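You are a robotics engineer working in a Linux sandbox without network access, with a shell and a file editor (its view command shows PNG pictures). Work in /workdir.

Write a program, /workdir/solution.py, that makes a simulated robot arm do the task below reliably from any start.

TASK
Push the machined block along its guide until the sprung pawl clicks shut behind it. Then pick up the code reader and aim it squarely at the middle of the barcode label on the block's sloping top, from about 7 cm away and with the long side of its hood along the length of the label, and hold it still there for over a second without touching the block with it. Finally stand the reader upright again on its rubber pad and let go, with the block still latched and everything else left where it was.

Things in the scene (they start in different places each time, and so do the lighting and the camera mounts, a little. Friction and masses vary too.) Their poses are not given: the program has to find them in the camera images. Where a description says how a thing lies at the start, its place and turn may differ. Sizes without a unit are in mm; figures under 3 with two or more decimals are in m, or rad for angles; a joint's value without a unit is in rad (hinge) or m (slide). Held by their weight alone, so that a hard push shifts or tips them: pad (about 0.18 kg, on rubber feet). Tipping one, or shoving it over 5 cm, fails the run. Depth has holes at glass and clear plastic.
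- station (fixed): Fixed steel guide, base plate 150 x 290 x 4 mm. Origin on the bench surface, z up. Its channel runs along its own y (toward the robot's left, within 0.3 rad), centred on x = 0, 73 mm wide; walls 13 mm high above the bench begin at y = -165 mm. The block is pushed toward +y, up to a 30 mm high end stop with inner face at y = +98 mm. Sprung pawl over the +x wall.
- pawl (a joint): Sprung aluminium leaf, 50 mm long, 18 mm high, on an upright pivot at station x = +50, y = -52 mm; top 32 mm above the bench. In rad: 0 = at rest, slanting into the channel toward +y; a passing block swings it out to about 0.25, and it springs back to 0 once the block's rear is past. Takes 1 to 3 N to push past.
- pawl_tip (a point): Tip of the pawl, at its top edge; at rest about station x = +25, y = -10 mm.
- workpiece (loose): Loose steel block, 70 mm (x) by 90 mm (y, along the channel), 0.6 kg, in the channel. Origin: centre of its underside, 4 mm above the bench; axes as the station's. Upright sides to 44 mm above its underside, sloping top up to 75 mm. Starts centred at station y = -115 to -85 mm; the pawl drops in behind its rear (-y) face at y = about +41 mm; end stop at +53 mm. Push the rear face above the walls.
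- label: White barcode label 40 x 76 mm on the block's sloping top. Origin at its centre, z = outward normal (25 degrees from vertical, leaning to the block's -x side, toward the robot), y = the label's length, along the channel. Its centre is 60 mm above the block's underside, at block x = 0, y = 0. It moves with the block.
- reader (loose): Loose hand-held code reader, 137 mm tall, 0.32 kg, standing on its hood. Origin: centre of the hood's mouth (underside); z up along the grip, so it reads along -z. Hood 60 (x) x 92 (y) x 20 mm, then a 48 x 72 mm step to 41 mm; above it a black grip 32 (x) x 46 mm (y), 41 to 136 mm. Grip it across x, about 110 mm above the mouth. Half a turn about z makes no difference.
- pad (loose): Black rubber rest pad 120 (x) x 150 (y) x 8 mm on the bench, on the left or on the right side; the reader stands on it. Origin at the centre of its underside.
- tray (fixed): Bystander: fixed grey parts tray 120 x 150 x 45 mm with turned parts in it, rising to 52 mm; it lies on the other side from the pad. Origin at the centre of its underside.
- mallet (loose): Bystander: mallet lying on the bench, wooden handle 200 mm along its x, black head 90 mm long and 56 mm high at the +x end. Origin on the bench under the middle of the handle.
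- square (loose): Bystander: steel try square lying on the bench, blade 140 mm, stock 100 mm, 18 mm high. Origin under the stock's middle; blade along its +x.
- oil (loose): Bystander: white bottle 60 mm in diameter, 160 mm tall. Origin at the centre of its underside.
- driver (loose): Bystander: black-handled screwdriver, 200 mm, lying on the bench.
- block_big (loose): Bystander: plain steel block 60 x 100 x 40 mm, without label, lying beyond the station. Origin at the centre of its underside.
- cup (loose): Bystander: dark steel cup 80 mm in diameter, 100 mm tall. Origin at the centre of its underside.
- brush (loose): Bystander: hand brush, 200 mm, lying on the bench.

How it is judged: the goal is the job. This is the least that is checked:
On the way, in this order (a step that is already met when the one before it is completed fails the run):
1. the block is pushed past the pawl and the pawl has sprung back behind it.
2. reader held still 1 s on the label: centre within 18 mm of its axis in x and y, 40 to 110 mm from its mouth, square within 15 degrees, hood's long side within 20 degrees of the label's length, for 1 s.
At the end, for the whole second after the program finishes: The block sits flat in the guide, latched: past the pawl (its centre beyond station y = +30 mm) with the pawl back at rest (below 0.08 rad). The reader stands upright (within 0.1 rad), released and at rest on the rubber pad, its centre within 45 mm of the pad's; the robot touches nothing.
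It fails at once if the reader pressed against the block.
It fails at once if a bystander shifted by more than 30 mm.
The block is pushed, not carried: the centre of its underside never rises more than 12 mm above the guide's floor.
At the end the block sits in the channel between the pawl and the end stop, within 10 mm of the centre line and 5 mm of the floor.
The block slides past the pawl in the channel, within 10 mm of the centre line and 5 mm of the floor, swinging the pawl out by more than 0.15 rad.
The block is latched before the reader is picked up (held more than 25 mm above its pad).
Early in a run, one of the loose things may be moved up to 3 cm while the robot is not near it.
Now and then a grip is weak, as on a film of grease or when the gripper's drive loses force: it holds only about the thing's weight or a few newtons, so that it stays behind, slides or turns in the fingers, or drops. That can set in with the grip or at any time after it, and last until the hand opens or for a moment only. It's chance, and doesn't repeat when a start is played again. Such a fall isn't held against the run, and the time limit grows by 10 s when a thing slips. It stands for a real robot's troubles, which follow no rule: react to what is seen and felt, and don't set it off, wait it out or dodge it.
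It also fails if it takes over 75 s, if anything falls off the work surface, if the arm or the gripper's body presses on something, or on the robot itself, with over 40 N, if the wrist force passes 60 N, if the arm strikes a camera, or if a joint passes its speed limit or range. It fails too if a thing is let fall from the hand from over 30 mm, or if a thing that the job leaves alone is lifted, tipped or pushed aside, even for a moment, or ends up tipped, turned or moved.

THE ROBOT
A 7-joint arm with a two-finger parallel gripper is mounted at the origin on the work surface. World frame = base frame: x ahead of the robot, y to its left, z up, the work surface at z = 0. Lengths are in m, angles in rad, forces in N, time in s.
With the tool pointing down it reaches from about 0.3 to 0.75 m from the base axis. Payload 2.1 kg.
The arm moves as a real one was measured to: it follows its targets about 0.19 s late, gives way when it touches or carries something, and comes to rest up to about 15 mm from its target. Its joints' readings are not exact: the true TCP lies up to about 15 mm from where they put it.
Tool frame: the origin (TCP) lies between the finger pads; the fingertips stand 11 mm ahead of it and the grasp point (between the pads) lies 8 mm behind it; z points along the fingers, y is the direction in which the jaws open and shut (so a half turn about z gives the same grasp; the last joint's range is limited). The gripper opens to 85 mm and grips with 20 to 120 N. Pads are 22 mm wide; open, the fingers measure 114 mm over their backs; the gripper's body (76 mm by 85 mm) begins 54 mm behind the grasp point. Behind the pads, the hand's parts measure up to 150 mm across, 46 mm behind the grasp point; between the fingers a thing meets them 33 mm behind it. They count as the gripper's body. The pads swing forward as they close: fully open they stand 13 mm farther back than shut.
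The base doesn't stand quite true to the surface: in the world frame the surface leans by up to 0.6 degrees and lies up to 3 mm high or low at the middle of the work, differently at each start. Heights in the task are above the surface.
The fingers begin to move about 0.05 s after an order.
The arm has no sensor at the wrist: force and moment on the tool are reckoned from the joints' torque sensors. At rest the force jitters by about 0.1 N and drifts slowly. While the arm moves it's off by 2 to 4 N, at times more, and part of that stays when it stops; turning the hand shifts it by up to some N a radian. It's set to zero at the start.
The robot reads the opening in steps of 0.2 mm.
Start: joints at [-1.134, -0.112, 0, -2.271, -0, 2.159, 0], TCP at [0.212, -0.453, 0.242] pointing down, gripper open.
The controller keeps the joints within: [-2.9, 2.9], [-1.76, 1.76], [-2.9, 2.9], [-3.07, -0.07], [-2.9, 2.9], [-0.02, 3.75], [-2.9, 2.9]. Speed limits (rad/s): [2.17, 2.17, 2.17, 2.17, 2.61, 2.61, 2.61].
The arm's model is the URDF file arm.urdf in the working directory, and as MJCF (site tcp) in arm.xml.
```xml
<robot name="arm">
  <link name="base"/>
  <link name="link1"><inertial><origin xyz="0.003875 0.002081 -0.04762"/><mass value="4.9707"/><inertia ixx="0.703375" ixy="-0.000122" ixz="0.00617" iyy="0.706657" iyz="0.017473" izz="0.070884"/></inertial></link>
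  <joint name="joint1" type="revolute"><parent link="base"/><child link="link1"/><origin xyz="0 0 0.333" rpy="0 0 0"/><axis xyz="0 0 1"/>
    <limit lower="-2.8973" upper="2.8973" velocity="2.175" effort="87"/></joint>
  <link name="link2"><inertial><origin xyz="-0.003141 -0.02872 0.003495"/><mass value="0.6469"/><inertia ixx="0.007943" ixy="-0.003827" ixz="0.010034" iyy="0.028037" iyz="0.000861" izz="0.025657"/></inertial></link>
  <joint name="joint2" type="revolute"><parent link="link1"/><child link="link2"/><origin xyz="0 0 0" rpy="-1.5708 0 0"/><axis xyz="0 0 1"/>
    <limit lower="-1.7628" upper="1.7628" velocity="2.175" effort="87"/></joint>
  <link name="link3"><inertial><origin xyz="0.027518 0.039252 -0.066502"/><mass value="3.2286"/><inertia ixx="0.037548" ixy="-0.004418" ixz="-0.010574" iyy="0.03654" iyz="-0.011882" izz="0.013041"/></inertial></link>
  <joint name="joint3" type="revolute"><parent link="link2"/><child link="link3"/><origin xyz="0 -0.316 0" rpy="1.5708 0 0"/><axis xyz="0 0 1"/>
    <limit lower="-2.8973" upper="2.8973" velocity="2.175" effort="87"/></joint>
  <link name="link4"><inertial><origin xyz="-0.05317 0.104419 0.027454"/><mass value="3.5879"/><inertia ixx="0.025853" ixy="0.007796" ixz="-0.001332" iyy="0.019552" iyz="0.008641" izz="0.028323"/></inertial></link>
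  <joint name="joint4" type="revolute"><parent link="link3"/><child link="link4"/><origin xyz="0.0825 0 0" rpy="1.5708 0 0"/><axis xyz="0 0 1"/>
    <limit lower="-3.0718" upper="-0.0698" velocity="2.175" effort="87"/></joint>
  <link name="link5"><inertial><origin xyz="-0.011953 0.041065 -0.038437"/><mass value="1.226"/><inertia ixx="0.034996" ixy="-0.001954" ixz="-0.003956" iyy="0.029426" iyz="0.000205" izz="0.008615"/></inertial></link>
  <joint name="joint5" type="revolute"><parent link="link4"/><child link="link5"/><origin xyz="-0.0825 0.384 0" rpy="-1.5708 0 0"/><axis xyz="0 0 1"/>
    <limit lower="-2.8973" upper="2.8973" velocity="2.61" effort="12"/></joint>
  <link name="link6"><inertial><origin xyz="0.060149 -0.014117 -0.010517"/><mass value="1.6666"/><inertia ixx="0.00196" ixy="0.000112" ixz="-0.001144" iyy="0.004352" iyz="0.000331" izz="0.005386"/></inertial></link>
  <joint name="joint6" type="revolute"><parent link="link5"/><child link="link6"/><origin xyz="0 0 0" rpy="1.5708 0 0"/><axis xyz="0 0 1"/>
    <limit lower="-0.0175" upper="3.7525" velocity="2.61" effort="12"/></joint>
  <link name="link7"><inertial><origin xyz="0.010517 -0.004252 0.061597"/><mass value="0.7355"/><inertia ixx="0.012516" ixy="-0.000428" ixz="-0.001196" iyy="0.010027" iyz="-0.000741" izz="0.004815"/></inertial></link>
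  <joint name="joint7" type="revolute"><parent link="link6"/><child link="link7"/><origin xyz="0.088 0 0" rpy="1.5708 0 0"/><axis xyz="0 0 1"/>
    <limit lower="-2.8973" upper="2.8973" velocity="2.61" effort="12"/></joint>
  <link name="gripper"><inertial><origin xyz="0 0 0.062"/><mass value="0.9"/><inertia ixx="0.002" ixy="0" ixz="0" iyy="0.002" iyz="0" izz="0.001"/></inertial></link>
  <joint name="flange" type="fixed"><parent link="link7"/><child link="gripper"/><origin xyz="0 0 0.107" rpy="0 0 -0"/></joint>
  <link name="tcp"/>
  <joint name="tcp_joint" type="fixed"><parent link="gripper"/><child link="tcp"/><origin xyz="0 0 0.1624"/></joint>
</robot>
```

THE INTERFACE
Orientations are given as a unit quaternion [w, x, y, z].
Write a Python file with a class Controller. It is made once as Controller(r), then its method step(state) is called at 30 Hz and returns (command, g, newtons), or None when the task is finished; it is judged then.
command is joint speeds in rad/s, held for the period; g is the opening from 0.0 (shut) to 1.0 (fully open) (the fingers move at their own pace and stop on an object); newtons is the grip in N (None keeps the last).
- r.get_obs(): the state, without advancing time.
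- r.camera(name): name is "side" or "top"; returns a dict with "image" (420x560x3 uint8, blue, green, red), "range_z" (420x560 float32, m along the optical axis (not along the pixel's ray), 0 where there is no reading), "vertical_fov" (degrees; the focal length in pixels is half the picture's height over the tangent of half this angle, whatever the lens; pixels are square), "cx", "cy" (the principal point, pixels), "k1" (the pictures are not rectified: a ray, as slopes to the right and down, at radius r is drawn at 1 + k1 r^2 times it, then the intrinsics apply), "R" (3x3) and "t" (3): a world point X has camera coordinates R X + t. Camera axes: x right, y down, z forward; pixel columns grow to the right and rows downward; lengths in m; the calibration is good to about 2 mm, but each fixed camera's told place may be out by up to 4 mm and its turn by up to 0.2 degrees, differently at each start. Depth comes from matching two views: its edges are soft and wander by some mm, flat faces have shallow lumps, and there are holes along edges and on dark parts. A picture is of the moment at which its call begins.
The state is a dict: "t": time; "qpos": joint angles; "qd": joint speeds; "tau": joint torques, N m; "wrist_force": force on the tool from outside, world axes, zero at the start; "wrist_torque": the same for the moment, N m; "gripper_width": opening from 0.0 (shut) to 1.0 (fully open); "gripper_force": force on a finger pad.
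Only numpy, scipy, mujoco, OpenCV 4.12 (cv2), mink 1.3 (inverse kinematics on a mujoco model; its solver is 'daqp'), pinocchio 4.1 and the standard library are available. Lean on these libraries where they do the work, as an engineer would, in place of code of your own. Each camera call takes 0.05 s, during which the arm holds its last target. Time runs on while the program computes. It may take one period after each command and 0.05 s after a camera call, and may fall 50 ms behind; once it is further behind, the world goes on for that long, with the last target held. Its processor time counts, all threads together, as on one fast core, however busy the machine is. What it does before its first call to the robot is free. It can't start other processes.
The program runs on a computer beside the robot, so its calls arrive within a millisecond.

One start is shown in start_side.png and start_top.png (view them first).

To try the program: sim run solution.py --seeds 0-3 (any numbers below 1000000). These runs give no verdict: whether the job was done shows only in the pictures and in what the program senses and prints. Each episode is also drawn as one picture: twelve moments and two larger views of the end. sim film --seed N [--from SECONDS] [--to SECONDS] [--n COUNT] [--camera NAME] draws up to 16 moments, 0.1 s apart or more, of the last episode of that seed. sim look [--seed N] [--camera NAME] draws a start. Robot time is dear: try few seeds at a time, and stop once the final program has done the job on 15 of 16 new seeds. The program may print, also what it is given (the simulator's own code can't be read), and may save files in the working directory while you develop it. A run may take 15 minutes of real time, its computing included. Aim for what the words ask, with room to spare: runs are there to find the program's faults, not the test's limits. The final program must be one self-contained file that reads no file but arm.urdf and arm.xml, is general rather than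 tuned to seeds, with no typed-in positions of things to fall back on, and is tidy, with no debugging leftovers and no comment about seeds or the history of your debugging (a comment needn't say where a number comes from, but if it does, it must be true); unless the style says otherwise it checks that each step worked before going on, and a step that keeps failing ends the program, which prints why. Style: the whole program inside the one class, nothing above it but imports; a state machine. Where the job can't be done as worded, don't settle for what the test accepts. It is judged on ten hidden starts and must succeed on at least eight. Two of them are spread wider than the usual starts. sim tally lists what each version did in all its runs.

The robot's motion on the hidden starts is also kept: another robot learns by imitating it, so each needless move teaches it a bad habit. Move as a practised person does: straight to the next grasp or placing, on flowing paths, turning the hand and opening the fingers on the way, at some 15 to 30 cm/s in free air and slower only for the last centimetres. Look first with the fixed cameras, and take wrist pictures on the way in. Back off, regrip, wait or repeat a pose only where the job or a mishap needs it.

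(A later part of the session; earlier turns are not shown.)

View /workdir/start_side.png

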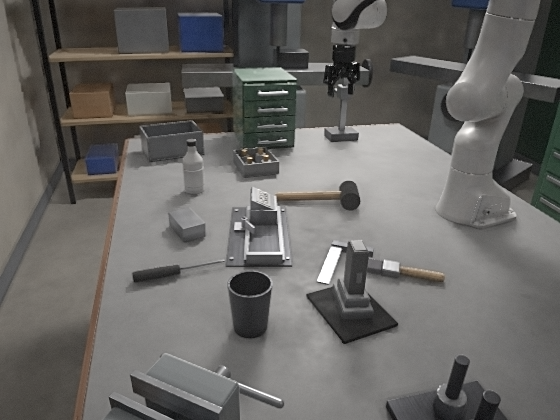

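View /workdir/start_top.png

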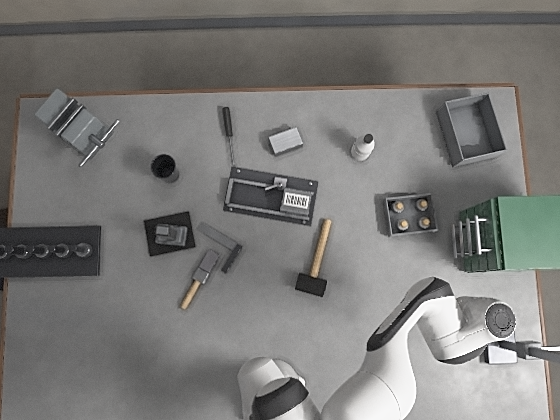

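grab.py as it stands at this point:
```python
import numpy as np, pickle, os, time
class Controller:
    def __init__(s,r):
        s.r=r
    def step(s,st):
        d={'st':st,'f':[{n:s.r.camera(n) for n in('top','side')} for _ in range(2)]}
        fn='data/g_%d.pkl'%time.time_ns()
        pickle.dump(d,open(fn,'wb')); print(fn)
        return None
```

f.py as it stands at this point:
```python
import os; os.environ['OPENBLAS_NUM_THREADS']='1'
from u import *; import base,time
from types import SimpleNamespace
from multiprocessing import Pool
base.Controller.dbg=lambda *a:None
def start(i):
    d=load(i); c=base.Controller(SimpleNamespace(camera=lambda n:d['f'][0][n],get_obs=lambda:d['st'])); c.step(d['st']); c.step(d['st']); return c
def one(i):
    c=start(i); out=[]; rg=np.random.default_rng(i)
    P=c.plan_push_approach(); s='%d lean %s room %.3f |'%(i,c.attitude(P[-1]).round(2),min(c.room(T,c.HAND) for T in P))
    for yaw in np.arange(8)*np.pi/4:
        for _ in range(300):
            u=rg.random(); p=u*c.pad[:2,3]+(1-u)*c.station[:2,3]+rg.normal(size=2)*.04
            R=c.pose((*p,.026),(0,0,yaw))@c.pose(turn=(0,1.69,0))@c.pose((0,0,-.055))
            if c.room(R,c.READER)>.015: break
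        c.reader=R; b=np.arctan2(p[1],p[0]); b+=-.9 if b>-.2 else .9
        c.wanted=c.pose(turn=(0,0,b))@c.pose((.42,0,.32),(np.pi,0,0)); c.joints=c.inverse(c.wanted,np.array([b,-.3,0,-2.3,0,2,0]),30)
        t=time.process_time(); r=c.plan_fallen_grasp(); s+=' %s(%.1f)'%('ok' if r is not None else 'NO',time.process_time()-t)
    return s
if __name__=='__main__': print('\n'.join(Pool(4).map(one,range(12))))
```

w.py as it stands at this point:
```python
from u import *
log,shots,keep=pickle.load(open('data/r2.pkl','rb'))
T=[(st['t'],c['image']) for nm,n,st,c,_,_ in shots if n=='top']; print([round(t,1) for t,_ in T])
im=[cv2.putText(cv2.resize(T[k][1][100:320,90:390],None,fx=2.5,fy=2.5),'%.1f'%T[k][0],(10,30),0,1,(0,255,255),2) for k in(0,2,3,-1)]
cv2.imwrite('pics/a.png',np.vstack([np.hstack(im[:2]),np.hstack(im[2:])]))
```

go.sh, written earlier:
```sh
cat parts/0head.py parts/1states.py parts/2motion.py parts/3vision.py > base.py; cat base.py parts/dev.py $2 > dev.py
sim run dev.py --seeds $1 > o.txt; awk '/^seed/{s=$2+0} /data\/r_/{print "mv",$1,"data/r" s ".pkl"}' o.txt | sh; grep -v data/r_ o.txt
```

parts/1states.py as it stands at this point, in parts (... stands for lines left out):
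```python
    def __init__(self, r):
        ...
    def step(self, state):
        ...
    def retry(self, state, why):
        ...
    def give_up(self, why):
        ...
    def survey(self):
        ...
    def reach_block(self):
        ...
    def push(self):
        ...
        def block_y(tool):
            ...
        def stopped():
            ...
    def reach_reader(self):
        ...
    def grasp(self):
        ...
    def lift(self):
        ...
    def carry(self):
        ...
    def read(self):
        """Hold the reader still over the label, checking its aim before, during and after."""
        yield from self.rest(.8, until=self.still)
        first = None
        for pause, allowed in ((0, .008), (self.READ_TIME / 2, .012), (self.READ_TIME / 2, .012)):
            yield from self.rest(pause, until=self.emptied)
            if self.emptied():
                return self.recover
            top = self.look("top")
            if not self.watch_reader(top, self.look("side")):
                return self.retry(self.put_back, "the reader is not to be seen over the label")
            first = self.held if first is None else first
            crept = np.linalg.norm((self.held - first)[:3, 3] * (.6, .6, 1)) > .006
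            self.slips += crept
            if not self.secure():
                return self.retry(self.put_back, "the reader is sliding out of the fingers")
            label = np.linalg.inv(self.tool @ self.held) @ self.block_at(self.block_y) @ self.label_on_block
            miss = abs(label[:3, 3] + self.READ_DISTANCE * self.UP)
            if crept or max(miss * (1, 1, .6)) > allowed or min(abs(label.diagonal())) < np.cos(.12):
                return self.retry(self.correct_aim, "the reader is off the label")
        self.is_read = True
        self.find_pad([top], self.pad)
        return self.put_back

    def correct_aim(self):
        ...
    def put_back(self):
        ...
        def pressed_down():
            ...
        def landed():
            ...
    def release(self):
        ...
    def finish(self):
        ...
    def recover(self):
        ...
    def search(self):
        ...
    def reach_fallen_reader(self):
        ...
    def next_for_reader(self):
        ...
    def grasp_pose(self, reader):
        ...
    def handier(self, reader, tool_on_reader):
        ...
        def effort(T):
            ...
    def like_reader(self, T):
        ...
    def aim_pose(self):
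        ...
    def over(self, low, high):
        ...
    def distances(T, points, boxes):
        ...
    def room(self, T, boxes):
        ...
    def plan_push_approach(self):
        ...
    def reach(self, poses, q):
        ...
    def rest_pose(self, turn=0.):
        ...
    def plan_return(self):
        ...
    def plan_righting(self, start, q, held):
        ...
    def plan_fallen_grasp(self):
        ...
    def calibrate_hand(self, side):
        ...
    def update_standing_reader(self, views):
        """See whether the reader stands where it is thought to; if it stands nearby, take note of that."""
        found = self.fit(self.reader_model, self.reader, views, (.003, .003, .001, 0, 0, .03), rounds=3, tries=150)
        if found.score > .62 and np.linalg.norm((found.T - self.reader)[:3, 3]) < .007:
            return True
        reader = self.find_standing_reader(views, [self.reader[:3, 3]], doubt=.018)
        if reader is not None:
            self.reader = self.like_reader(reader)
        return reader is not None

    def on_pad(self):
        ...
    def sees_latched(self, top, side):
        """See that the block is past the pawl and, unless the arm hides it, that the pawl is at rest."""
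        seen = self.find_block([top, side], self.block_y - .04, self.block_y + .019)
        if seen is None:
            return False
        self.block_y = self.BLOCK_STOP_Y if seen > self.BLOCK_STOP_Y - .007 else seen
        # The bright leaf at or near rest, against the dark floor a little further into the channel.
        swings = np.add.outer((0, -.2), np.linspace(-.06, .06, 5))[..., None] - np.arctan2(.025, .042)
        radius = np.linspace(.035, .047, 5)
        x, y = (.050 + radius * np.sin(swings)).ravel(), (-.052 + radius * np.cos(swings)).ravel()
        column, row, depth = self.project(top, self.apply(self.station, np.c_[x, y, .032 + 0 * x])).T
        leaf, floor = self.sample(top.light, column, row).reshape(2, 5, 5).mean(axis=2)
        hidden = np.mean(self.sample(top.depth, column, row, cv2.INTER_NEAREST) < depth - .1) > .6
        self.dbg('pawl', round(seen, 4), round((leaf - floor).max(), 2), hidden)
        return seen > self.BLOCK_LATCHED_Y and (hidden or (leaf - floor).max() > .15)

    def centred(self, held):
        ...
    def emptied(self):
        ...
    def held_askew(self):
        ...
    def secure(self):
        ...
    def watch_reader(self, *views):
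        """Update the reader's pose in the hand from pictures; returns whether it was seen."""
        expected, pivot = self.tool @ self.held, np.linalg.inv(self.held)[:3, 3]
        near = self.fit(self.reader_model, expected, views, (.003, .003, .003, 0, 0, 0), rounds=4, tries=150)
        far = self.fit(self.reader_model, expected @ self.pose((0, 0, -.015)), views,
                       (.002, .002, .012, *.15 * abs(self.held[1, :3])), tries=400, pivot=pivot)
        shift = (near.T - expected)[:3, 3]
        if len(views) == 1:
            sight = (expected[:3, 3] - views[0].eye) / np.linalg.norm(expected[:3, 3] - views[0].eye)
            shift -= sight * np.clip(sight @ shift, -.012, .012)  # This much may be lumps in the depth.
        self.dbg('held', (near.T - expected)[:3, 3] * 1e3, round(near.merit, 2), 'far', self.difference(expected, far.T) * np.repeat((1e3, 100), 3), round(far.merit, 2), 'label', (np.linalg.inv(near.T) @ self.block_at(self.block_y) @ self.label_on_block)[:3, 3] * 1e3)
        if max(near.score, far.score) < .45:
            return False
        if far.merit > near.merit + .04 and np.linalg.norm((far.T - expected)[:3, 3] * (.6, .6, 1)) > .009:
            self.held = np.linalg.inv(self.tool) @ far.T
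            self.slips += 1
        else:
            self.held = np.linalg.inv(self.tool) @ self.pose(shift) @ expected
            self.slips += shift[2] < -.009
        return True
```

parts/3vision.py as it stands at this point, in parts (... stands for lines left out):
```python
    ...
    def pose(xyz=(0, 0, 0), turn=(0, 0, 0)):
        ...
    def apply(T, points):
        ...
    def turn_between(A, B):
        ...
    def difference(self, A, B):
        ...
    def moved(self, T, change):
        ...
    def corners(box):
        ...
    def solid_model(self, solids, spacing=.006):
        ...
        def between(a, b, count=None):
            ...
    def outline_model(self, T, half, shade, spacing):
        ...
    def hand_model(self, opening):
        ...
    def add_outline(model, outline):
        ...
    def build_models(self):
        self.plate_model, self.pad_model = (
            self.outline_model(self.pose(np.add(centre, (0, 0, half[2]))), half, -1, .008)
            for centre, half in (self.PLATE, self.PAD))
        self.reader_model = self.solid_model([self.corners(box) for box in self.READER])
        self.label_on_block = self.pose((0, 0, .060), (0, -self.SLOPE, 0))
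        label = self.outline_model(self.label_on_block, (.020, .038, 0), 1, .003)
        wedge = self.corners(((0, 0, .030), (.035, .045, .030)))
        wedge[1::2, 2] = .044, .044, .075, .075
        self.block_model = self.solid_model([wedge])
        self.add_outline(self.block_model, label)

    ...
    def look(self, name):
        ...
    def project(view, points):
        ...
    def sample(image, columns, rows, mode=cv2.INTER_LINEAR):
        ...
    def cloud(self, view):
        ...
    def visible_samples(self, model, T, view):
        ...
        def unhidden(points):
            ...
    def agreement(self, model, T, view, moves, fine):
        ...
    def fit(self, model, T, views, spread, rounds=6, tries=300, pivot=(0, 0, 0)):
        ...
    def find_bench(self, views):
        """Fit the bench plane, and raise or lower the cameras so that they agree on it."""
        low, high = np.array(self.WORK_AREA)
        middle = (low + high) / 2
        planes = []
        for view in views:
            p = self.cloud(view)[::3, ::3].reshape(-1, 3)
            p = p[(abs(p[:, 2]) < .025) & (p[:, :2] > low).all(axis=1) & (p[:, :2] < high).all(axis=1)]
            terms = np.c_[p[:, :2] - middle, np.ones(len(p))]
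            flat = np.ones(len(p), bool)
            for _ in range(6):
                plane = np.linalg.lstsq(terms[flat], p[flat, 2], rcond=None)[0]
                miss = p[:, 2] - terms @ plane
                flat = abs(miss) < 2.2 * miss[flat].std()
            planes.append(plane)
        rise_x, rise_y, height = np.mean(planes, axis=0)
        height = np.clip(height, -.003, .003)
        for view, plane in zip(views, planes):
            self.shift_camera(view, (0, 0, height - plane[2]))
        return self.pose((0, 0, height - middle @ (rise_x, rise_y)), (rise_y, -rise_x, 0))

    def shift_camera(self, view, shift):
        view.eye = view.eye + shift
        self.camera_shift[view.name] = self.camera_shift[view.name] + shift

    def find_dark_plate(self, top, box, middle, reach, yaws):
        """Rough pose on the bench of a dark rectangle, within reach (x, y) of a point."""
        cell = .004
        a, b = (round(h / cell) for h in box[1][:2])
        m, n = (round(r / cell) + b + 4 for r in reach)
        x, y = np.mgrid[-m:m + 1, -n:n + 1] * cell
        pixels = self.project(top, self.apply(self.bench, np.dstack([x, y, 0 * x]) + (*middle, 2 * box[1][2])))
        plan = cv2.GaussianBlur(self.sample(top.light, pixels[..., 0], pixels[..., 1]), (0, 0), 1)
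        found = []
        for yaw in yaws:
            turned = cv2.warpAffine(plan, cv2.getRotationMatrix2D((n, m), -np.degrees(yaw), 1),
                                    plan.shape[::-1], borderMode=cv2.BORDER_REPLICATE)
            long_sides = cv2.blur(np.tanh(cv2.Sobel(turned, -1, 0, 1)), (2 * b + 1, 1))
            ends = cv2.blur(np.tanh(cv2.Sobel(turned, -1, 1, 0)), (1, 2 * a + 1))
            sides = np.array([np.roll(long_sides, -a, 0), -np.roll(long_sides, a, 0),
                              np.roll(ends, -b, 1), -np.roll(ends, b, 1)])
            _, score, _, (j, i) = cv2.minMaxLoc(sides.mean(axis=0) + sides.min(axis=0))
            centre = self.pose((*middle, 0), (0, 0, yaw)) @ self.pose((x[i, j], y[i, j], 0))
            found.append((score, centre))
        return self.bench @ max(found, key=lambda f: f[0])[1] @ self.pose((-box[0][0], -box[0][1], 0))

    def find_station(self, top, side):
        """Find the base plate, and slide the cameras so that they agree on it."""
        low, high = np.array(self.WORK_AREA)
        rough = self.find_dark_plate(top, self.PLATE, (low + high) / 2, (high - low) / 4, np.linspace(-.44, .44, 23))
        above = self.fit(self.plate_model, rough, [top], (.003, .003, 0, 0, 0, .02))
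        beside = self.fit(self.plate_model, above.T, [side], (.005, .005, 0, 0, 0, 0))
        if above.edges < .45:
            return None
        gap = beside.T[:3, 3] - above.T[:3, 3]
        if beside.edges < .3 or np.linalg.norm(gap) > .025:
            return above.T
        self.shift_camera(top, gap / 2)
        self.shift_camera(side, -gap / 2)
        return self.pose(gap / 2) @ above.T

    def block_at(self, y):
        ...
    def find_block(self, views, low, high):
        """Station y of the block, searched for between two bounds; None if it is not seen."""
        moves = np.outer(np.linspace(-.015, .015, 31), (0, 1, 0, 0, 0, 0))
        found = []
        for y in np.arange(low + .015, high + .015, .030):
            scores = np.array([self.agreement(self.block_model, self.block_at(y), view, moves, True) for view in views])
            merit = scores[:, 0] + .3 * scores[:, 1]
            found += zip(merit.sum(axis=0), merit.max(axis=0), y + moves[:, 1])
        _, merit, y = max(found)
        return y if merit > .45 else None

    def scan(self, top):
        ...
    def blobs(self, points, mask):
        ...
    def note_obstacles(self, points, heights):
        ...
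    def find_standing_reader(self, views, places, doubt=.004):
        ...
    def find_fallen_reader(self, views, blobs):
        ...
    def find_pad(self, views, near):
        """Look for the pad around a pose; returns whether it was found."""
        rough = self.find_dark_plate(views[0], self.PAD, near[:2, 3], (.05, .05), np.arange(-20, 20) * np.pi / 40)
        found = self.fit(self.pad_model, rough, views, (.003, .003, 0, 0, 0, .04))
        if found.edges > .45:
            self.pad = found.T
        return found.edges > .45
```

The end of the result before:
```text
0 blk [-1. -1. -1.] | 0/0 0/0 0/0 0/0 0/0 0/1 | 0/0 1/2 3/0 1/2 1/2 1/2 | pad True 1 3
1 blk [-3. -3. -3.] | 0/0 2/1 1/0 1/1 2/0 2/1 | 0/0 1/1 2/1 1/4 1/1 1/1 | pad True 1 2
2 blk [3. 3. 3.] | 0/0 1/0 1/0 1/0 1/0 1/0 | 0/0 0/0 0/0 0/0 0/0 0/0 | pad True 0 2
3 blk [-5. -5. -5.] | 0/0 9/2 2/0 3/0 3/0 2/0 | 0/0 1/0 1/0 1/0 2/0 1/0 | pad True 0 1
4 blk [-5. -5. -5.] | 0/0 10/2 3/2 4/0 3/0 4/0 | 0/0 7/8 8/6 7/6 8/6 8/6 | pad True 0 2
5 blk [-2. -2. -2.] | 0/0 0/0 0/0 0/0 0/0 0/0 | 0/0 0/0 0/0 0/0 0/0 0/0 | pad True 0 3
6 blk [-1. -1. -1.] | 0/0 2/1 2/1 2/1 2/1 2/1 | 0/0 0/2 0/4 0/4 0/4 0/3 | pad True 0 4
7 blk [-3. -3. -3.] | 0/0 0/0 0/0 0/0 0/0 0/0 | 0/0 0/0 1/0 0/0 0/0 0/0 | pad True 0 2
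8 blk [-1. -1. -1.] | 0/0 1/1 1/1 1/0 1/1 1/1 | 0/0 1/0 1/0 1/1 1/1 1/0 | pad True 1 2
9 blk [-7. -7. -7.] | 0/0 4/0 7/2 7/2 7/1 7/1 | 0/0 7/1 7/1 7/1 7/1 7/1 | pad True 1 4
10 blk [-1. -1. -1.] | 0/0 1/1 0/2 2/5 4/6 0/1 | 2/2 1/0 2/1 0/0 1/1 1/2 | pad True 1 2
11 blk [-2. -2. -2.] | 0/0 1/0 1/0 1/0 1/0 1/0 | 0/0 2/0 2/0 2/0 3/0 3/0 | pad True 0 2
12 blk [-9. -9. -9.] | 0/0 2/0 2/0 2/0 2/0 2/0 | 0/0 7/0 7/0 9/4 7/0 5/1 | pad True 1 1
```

```bash
cd /workdir; python - <<'E'
def rep(s,a,b):
    assert s.count(a)==1,(s.count(a),a); return s.replace(a,b)
s=open('parts/1states.py').read()
s=rep(s,"(.003, .003, .001, 0, 0, .03), rounds=3, tries=150)","(.005, .005, .001, 0, 0, .03), rounds=4)")
s=rep(s,"[:3, 3]) < .007:","[:3, 3]) < .011 / len(views):")
s=rep(s,"        self.is_read = True\n",'''        x, y, z = 1000 * label[:3, 3]
        print(f"{self.obs['t']:.1f} s: label read from {-z:.0f} mm, ({x:.0f}, {y:.0f}) mm off the reader's axis")
        self.is_read = True
''')
open('parts/1states.py','w').write(s)
E
cat > inj.sh <<'E'
(echo "WHERE,AFTER,FOR='$2',$3,$4"; cat parts/inj.py) > parts/inj1.py; sh go.sh $1 parts/inj1.py | awk '/^seed|peaks/{print;next} /-> lift/{p=1} p' | sed 's/ miss \[.*F/ F/' | grep -v held
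E
sh inj.sh 3 lift 0 0.75; sh inj.sh 4 put_back 1.0 0.4; sim tally | tail -3
```

```text
seed 3: ran (20.6 s, 0.27 s of it while the program computed)
  peaks (forces smoothed over 0.04 s; joint_speed as a share of its limit): {'wrist_N': 16.44, 'joint_speed': 0.51}
      9.18 -> lift F [-2.6 -1.3 -0.7] w 31.4 by 53.0
    9.7 s: the grip on the reader is weak; trying again
      9.72 -> put_back F [-1.3 -2.  -3.8] w 34.1 by 53.0
      10.07 -> recover F [-2.2 -0.2 -3.2] w 23.3 by 53.0
    10.6 s: the reader slipped from the fingers; trying again
      10.65 -> reach_reader F [-2.4 -0.1 -1.1] w 84.9 by 53.0
      11.47 -> grasp F [-2.4 -1.  -3.4] w 84.9 by 53.0
      12.03 -> lift F [-2.1 -0.2 -0.6] w 31.2 by 53.0
      12.57 -> carry F [ 1.4 -0.1 -8.8] w 31.2 by 53.0
      14.13 -> read F [-2.6 -3.2 -6.7] w 31.2 by 53.0
    15.8 s: label read from 69 mm, (-4, 0) mm off the reader's axis
      15.78 -> put_back F [-1.4 -2.1 -6.9] w 31.2 by 53.0
      18.05 -> release F [-4.  -3.1  5.4] w 31.2 by 53.0
      19.02 -> finish F [-2.3 -1.5 -1.3] w 84.9 by 53.0
      19.25 pawl 0.053 1.55 False
    Done: the block is latched, the label was read and the reader stands on its pad.
      19.25 -> None F [-1.5 -1.9 -3.3] w 84.9 by 53.0
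seed 3 drawn, picture: /workdir/pics/film_32_3.png
1 run
seed 4: ran (32.58 s, 1.17 s of it while the program computed)
  peaks (forces smoothed over 0.04 s; joint_speed as a share of its limit): {'wrist_N': 15.25, 'joint_speed': 0.65}
      9.75 -> lift F [2.5 1.5 2.1] w 31.7 by 53.0
      10.28 -> carry F [-0.   0.3 -4.3] w 31.7 by 53.0
      12.95 -> read F [ 1.   3.2 -3. ] w 31.7 by 53.0
    13.2 s: the reader is off the label; trying again
      13.20 -> correct_aim F [ 0.8  3.  -3.5] w 31.7 by 53.0
      13.78 -> read F [ 0.6  1.8 -5.6] w 31.7 by 53.0
    15.4 s: label read from 72 mm, (-0, -2) mm off the reader's axis
      15.40 -> put_back F [ 2.3  2.  -4.8] w 31.7 by 53.0
      16.88 -> recover F [ 0.6  3.5 -0.8] w 23.3 by 53.0
    17.3 s: the reader slipped from the fingers; trying again
      17.32 -> search F [1.3 1.1 0.4] w 70.5 by 53.0
      19.75 -> reach_fallen_reader F [5.2 1.  0. ] w 84.9 by 53.0
      24.08 -> grasp F [4.1 2.8 1.6] w 84.9 by 53.0
      24.55 -> put_back F [ 4.7  3.  -0. ] w 44.4 by 53.0
      29.93 -> release F [-2.7  3.1  3.1] w 44.4 by 53.0
      30.83 -> finish F [ 0.   5.3 -1.4] w 84.9 by 53.0
      31.23 pawl 0.053 1.58 False
    Done: the block is latched, the label was read and the reader stands on its pad.
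      31.23 -> None F [ 2.2  3.  -2.3] w 84.9 by 53.0
seed 4 drawn, picture: /workdir/pics/film_33_4.png
1 run
version 10, dev.py: 1 runs, on seeds 3; peak wrist force 16 N, highest fall 0 mm, largest shift of a thing to be left alone 0 mm
version 11, dev.py: 1 runs, on seeds 4; peak wrist force 15 N, highest fall 74 mm, largest shift of a thing to be left alone 0 mm
The program as it stands hasn't run.
```

```bash
cd /workdir; grep held o.txt | cut -c1-60 | head -4
python - <<'E'
s=open('parts/1states.py').read()
a="shift -= sight * np.clip(sight @ shift, -.012, .012)  # This much may be lumps in the depth."
assert a in s
s=s.replace(a,"shift -= .35 * sight * (sight @ shift)  # One camera judges distance less well than direction.")
open('parts/1states.py','w').write(s)
E
cat > build.sh <<'E'
cat parts/0head.py parts/1states.py parts/2motion.py parts/3vision.py | grep -v 'self.dbg(' > solution.py
E
sh build.sh; wc -l solution.py; awk 'length>120' solution.py; sim run solution.py --seeds 100-107 | grep -v -e printed -e Done
```

```text
      10.28 held [ 3.3 -4.2  1.3] 0.74 far [ 4.  -8.2  5.2 -
      12.33 held [-8.  -6.2  0.2] 0.74 far [-8.2 -7.1  1.6 -
      13.20 held [-4.3 -8.6 -3.6] 0.7 far [ -5.  -10.1  -5. 
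      14.00 held [0.6 2.6 1.3] 0.71 far [ 0.9  3.3  1.4  1.6
1108 solution.py
        for slant, height, flip in itertools.product((1., 1.25, .8, 1.5), (.105, .12, .085), (np.eye(4), self.HALF_TURN)):
seed 100: ran (16.29 s, 0.28 s of it while the program computed)
  peaks (forces smoothed over 0.04 s; joint_speed as a share of its limit): {'wrist_N': 18.86, 'joint_speed': 0.44}
    11.9 s: label read from 70 mm, (2, 6) mm off the reader's axis
seed 101: ran (17.21 s, 0.29 s of it while the program computed)
  peaks (forces smoothed over 0.04 s; joint_speed as a share of its limit): {'wrist_N': 14.77, 'joint_speed': 0.28}
    12.6 s: label read from 67 mm, (2, 2) mm off the reader's axis
seed 102: ran (18.86 s, 0.31 s of it while the program computed)
  peaks (forces smoothed over 0.04 s; joint_speed as a share of its limit): {'wrist_N': 17.66, 'joint_speed': 0.58}
    13.4 s: label read from 64 mm, (2, 2) mm off the reader's axis
seed 103: ran (19.13 s, 0.4 s of it while the program computed)
  peaks (forces smoothed over 0.04 s; joint_speed as a share of its limit): {'wrist_N': 10.9, 'joint_speed': 0.55}
    9.0 s: the grip on the reader is weak; trying again
    9.8 s: the reader slipped from the fingers; trying again
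    14.7 s: label read from 68 mm, (5, -2) mm off the reader's axis
seed 104: ran (16.9 s, 0.38 s of it while the program computed)
  peaks (forces smoothed over 0.04 s; joint_speed as a share of its limit): {'wrist_N': 15.95, 'joint_speed': 0.33}
    12.3 s: label read from 69 mm, (-0, 3) mm off the reader's axis
seed 105: ran (1.89 s, 0.06 s of it while the program computed)
  peaks (forces smoothed over 0.04 s; joint_speed as a share of its limit): {'wrist_N': 0.05, 'joint_speed': 0.0}
    0.2 s: the station is not to be seen; trying again
    0.3 s: the station is not to be seen; trying again
    0.5 s: the station is not to be seen; trying again
    Giving up: the station is not to be seen
seed 106: ran (18.82 s, 0.41 s of it while the program computed)
  peaks (forces smoothed over 0.04 s; joint_speed as a share of its limit): {'wrist_N': 10.45, 'joint_speed': 0.56}
    13.7 s: label read from 68 mm, (2, 2) mm off the reader's axis
seed 107: ran (16.89 s, 0.44 s of it while the program computed)
  peaks (forces smoothed over 0.04 s; joint_speed as a share of its limit): {'wrist_N': 12.98, 'joint_speed': 0.5}
    12.4 s: label read from 67 mm, (-2, -2) mm off the reader's axis
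seed 100 drawn, picture: /workdir/pics/film_41_100.png
seed 101 drawn, picture: /workdir/pics/film_41_101.png
seed 102 drawn, picture: /workdir/pics/film_41_102.png
seed 103 drawn, picture: /workdir/pics/film_41_103.png
seed 104 drawn, picture: /workdir/pics/film_41_104.png
seed 105 drawn, picture: /workdir/pics/film_41_105.png
seed 106 drawn, picture: /workdir/pics/film_41_106.png
seed 107 drawn, picture: /workdir/pics/film_41_107.png
8 run
```

```bash
cd /workdir; sim run grab.py --seeds 105 > o.txt; awk '/^seed/{s=$2+0} /data\/g_/{print "mv",$1,"data/s" s ".pkl"}' o.txt | sh
cat > w.py <<'E'
from f import *
for i in (105,0,1,2,3,4,5,6,7,8,9,10,11):
    d=load(i); c=base.Controller(SimpleNamespace(camera=lambda n:d['f'][0][n],get_obs=lambda:d['st'])); top,side=c.look('top'),c.look('side'); c.bench=c.find_bench([top,side])
    low, high = np.array(c.WORK_AREA); r=c.find_dark_plate(top,c.PLATE,(low+high)/2,(high-low)/4,np.linspace(-.44,.44,23)); f=c.fit(c.plate_model,r,[top],(.003,.003,0,0,0,.02)); print(i,r[:2,3].round(3),round(f.edges,2),round(c.fit(c.plate_model,f.T,[side],(.005,.005,0,0,0,0)).edges,2))
d=load(105)['f'][0]; cv2.imwrite('pics/a.png',cv2.resize(np.vstack([d['top']['image'][60:330],d['side']['image'][130:400]]),None,fx=2.5,fy=2.5))
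E
python w.py
```

View /workdir/pics/a.png

```text
105 [0.609 0.058] 0.45 0.57
0 [0.653 0.108] 0.74 0.6
1 [ 0.532 -0.054] 0.68 0.65
2 [ 0.56  -0.095] 0.74 0.76
3 [0.47  0.064] 0.64 0.75
4 [0.58  0.108] 0.66 0.64
5 [ 0.537 -0.118] 0.79 0.75
6 [0.531 0.054] 0.65 0.78
7 [0.616 0.078] 0.62 0.74
8 [0.591 0.054] 0.71 0.56
9 [0.555 0.135] 0.66 0.67
10 [0.569 0.054] 0.67 0.67
11 [ 0.619 -0.104] 0.74 0.65
```

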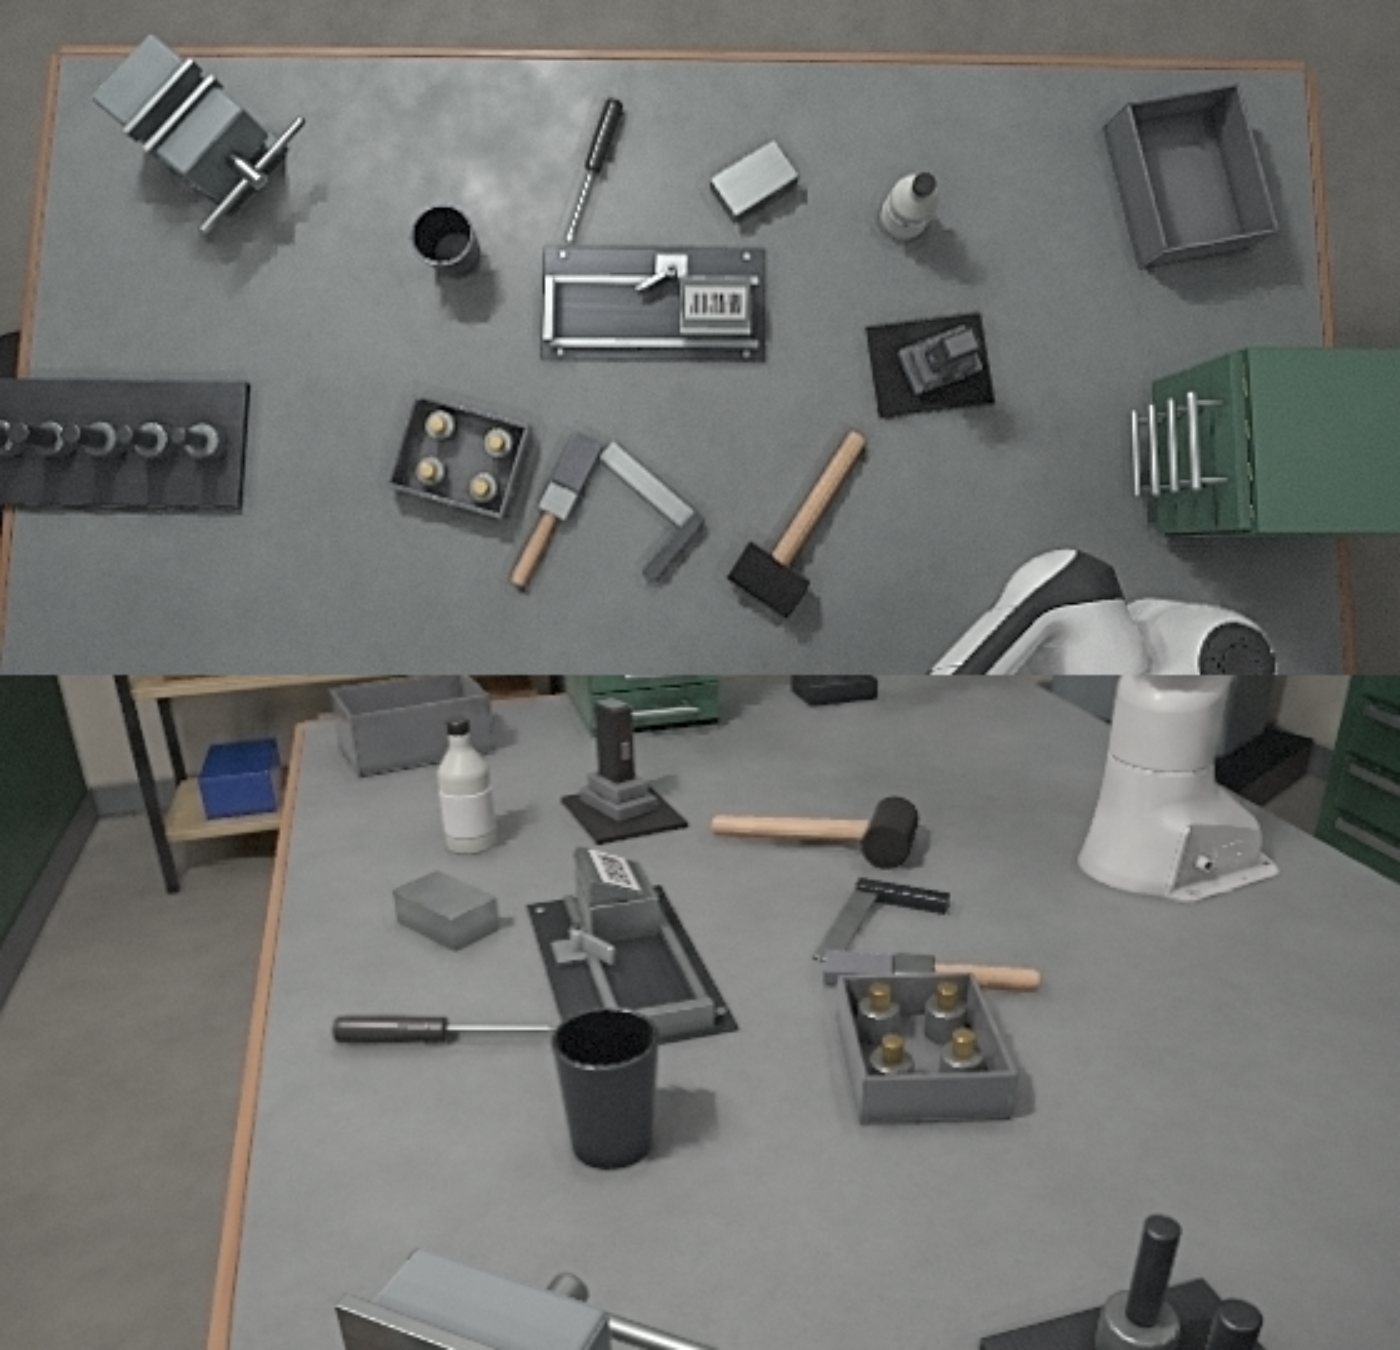

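```bash
cd /workdir; python - <<'E'
def rep(s,a,b):
    assert s.count(a)==1,(s.count(a),a); return s.replace(a,b)
s=open('parts/3vision.py').read()
s=rep(s,'''        self.plate_model, self.pad_model = (
            self.outline_model(self.pose(np.add(centre, (0, 0, half[2]))), half, -1, .008)
            for centre, half in (self.PLATE, self.PAD))
''','''        def top_outline(box, shade, spacing):
            centre, half = box
            return self.outline_model(self.pose(np.add(centre, (0, 0, half[2]))), half, shade, spacing)

        self.pad_model = top_outline(self.PAD, -1, .008)
        self.plate_model = top_outline(self.PLATE, -1, .008)
        self.station_model = top_outline(self.PLATE, -1, .008)
        for box, spacing in zip(self.WALLS_AND_STOP, (.02, .02, .005)):
            self.add_outline(self.station_model, top_outline(box, 1, spacing))
''')
s=rep(s,'''        rough = self.find_dark_plate(top, self.PLATE, (low + high) / 2, (high - low) / 4, np.linspace(-.44, .44, 23))
        above = self.fit(self.plate_model, rough, [top], (.003, .003, 0, 0, 0, .02))
        beside = self.fit(self.plate_model, above.T, [side], (.005, .005, 0, 0, 0, 0))
        if above.edges < .45:
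            return None
''','''        found = []
        for view in (top, side):
            rough = self.find_dark_plate(view, self.PLATE, (low + high) / 2, (high - low) / 4, np.linspace(-.44, .44, 23))
            found.append(self.fit(self.station_model, rough, [top], (.005, .005, 0, 0, 0, .02), tries=500))
        above = max(found, key=lambda f: f.edges)
        beside = self.fit(self.plate_model, above.T, [side], (.005, .005, 0, 0, 0, 0))
        if above.edges + beside.edges < .6:
            return None
''')
s=rep(s,"def find_dark_plate(self, top,","def find_dark_plate(self, view,")
s=rep(s,"pixels = self.project(top, self.apply(self.bench","pixels = self.project(view, self.apply(self.bench")
s=rep(s,"self.sample(top.light, pixels","self.sample(view.light, pixels")
a=s.index("        rough = self.find_dark_plate(views[0]")
s=s[:a]+'''        for view in views:
            rough = self.find_dark_plate(view, self.PAD, near[:2, 3], (.05, .05), np.arange(-20, 20) * np.pi / 40)
            found = self.fit(self.pad_model, rough, views, (.003, .003, 0, 0, 0, .04))
            if found.edges > .45:
                self.pad = found.T
                return True
        return False
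'''
s=rep(s,'''        found = []
        for view in (top, side):
            rough = self.find_dark_plate(view, self.PLATE, (low + high) / 2, (high - low) / 4, np.linspace(-.44, .44, 23))''','''        yaws = np.linspace(-.44, .44, 23)
        found = []
        for view in (top, side):
            rough = self.find_dark_plate(view, self.PLATE, (low + high) / 2, (high - low) / 4, yaws)''')
open('parts/3vision.py','w').write(s)
s=open('parts/1states.py').read()
s=rep(s,"unless the arm hides it,","unless the arm or glare hides it,")
s=rep(s,"        return seen > self.BLOCK_LATCHED_Y and (hidden or (leaf","        glare = floor.mean() > np.median(top.light)\n        return seen > self.BLOCK_LATCHED_Y and (hidden or glare or (leaf")
s=rep(s,"        for slant, height, flip in itertools.product((1., 1.25, .8, 1.5), (.105, .12, .085), (np.eye(4), self.HALF_TURN)):","        flips = np.eye(4), self.HALF_TURN\n        for slant, height, flip in itertools.product((1., 1.25, .8, 1.5), (.105, .12, .085), flips):")
open('parts/1states.py','w').write(s)
s=open('parts/0head.py').read()
s=rep(s,"    PAD =",'''    WALLS_AND_STOP = (((-.0415, -.034, .0085), (.005, .131, .0045)),
                      ((.0415, -.034, .0085), (.005, .131, .0045)),
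                      ((0, .104, .017), (.042, .006, .013)))
    PAD =''')
open('parts/0head.py','w').write(s)
E
cat parts/0head.py parts/1states.py parts/2motion.py parts/3vision.py > base.py
time (for i in $(seq 200 247); do sim look --seed $i --camera top; done > look.txt); head -2 look.txt
python - <<'E'
import re,cv2,numpy as np
F=re.findall(r'/\S+png',open('/workdir/look.txt').read()); print(len(set(F)),cv2.imread(F[0]).shape)
im=[cv2.putText(cv2.resize(cv2.resize(cv2.imread(f),(560,420))[90:300,90:460],None,fx=.8,fy=.8,interpolation=cv2.INTER_AREA),str(200+k),(3,160),0,.5,(0,255,255),1) for k,f in enumerate(F)]
cv2.imwrite('/workdir/pics/a.png',np.vstack([np.hstack(im[i*6:i*6+6]) for i in range(len(im)//6)]))
E
```

View /workdir/pics/a.png

```text
picture: /workdir/pics/look_1.png
picture: /workdir/pics/look_2.png
48 (420, 560, 3)

real	3m7.054s
user	0m2.397s
sys	0m0.567s
```

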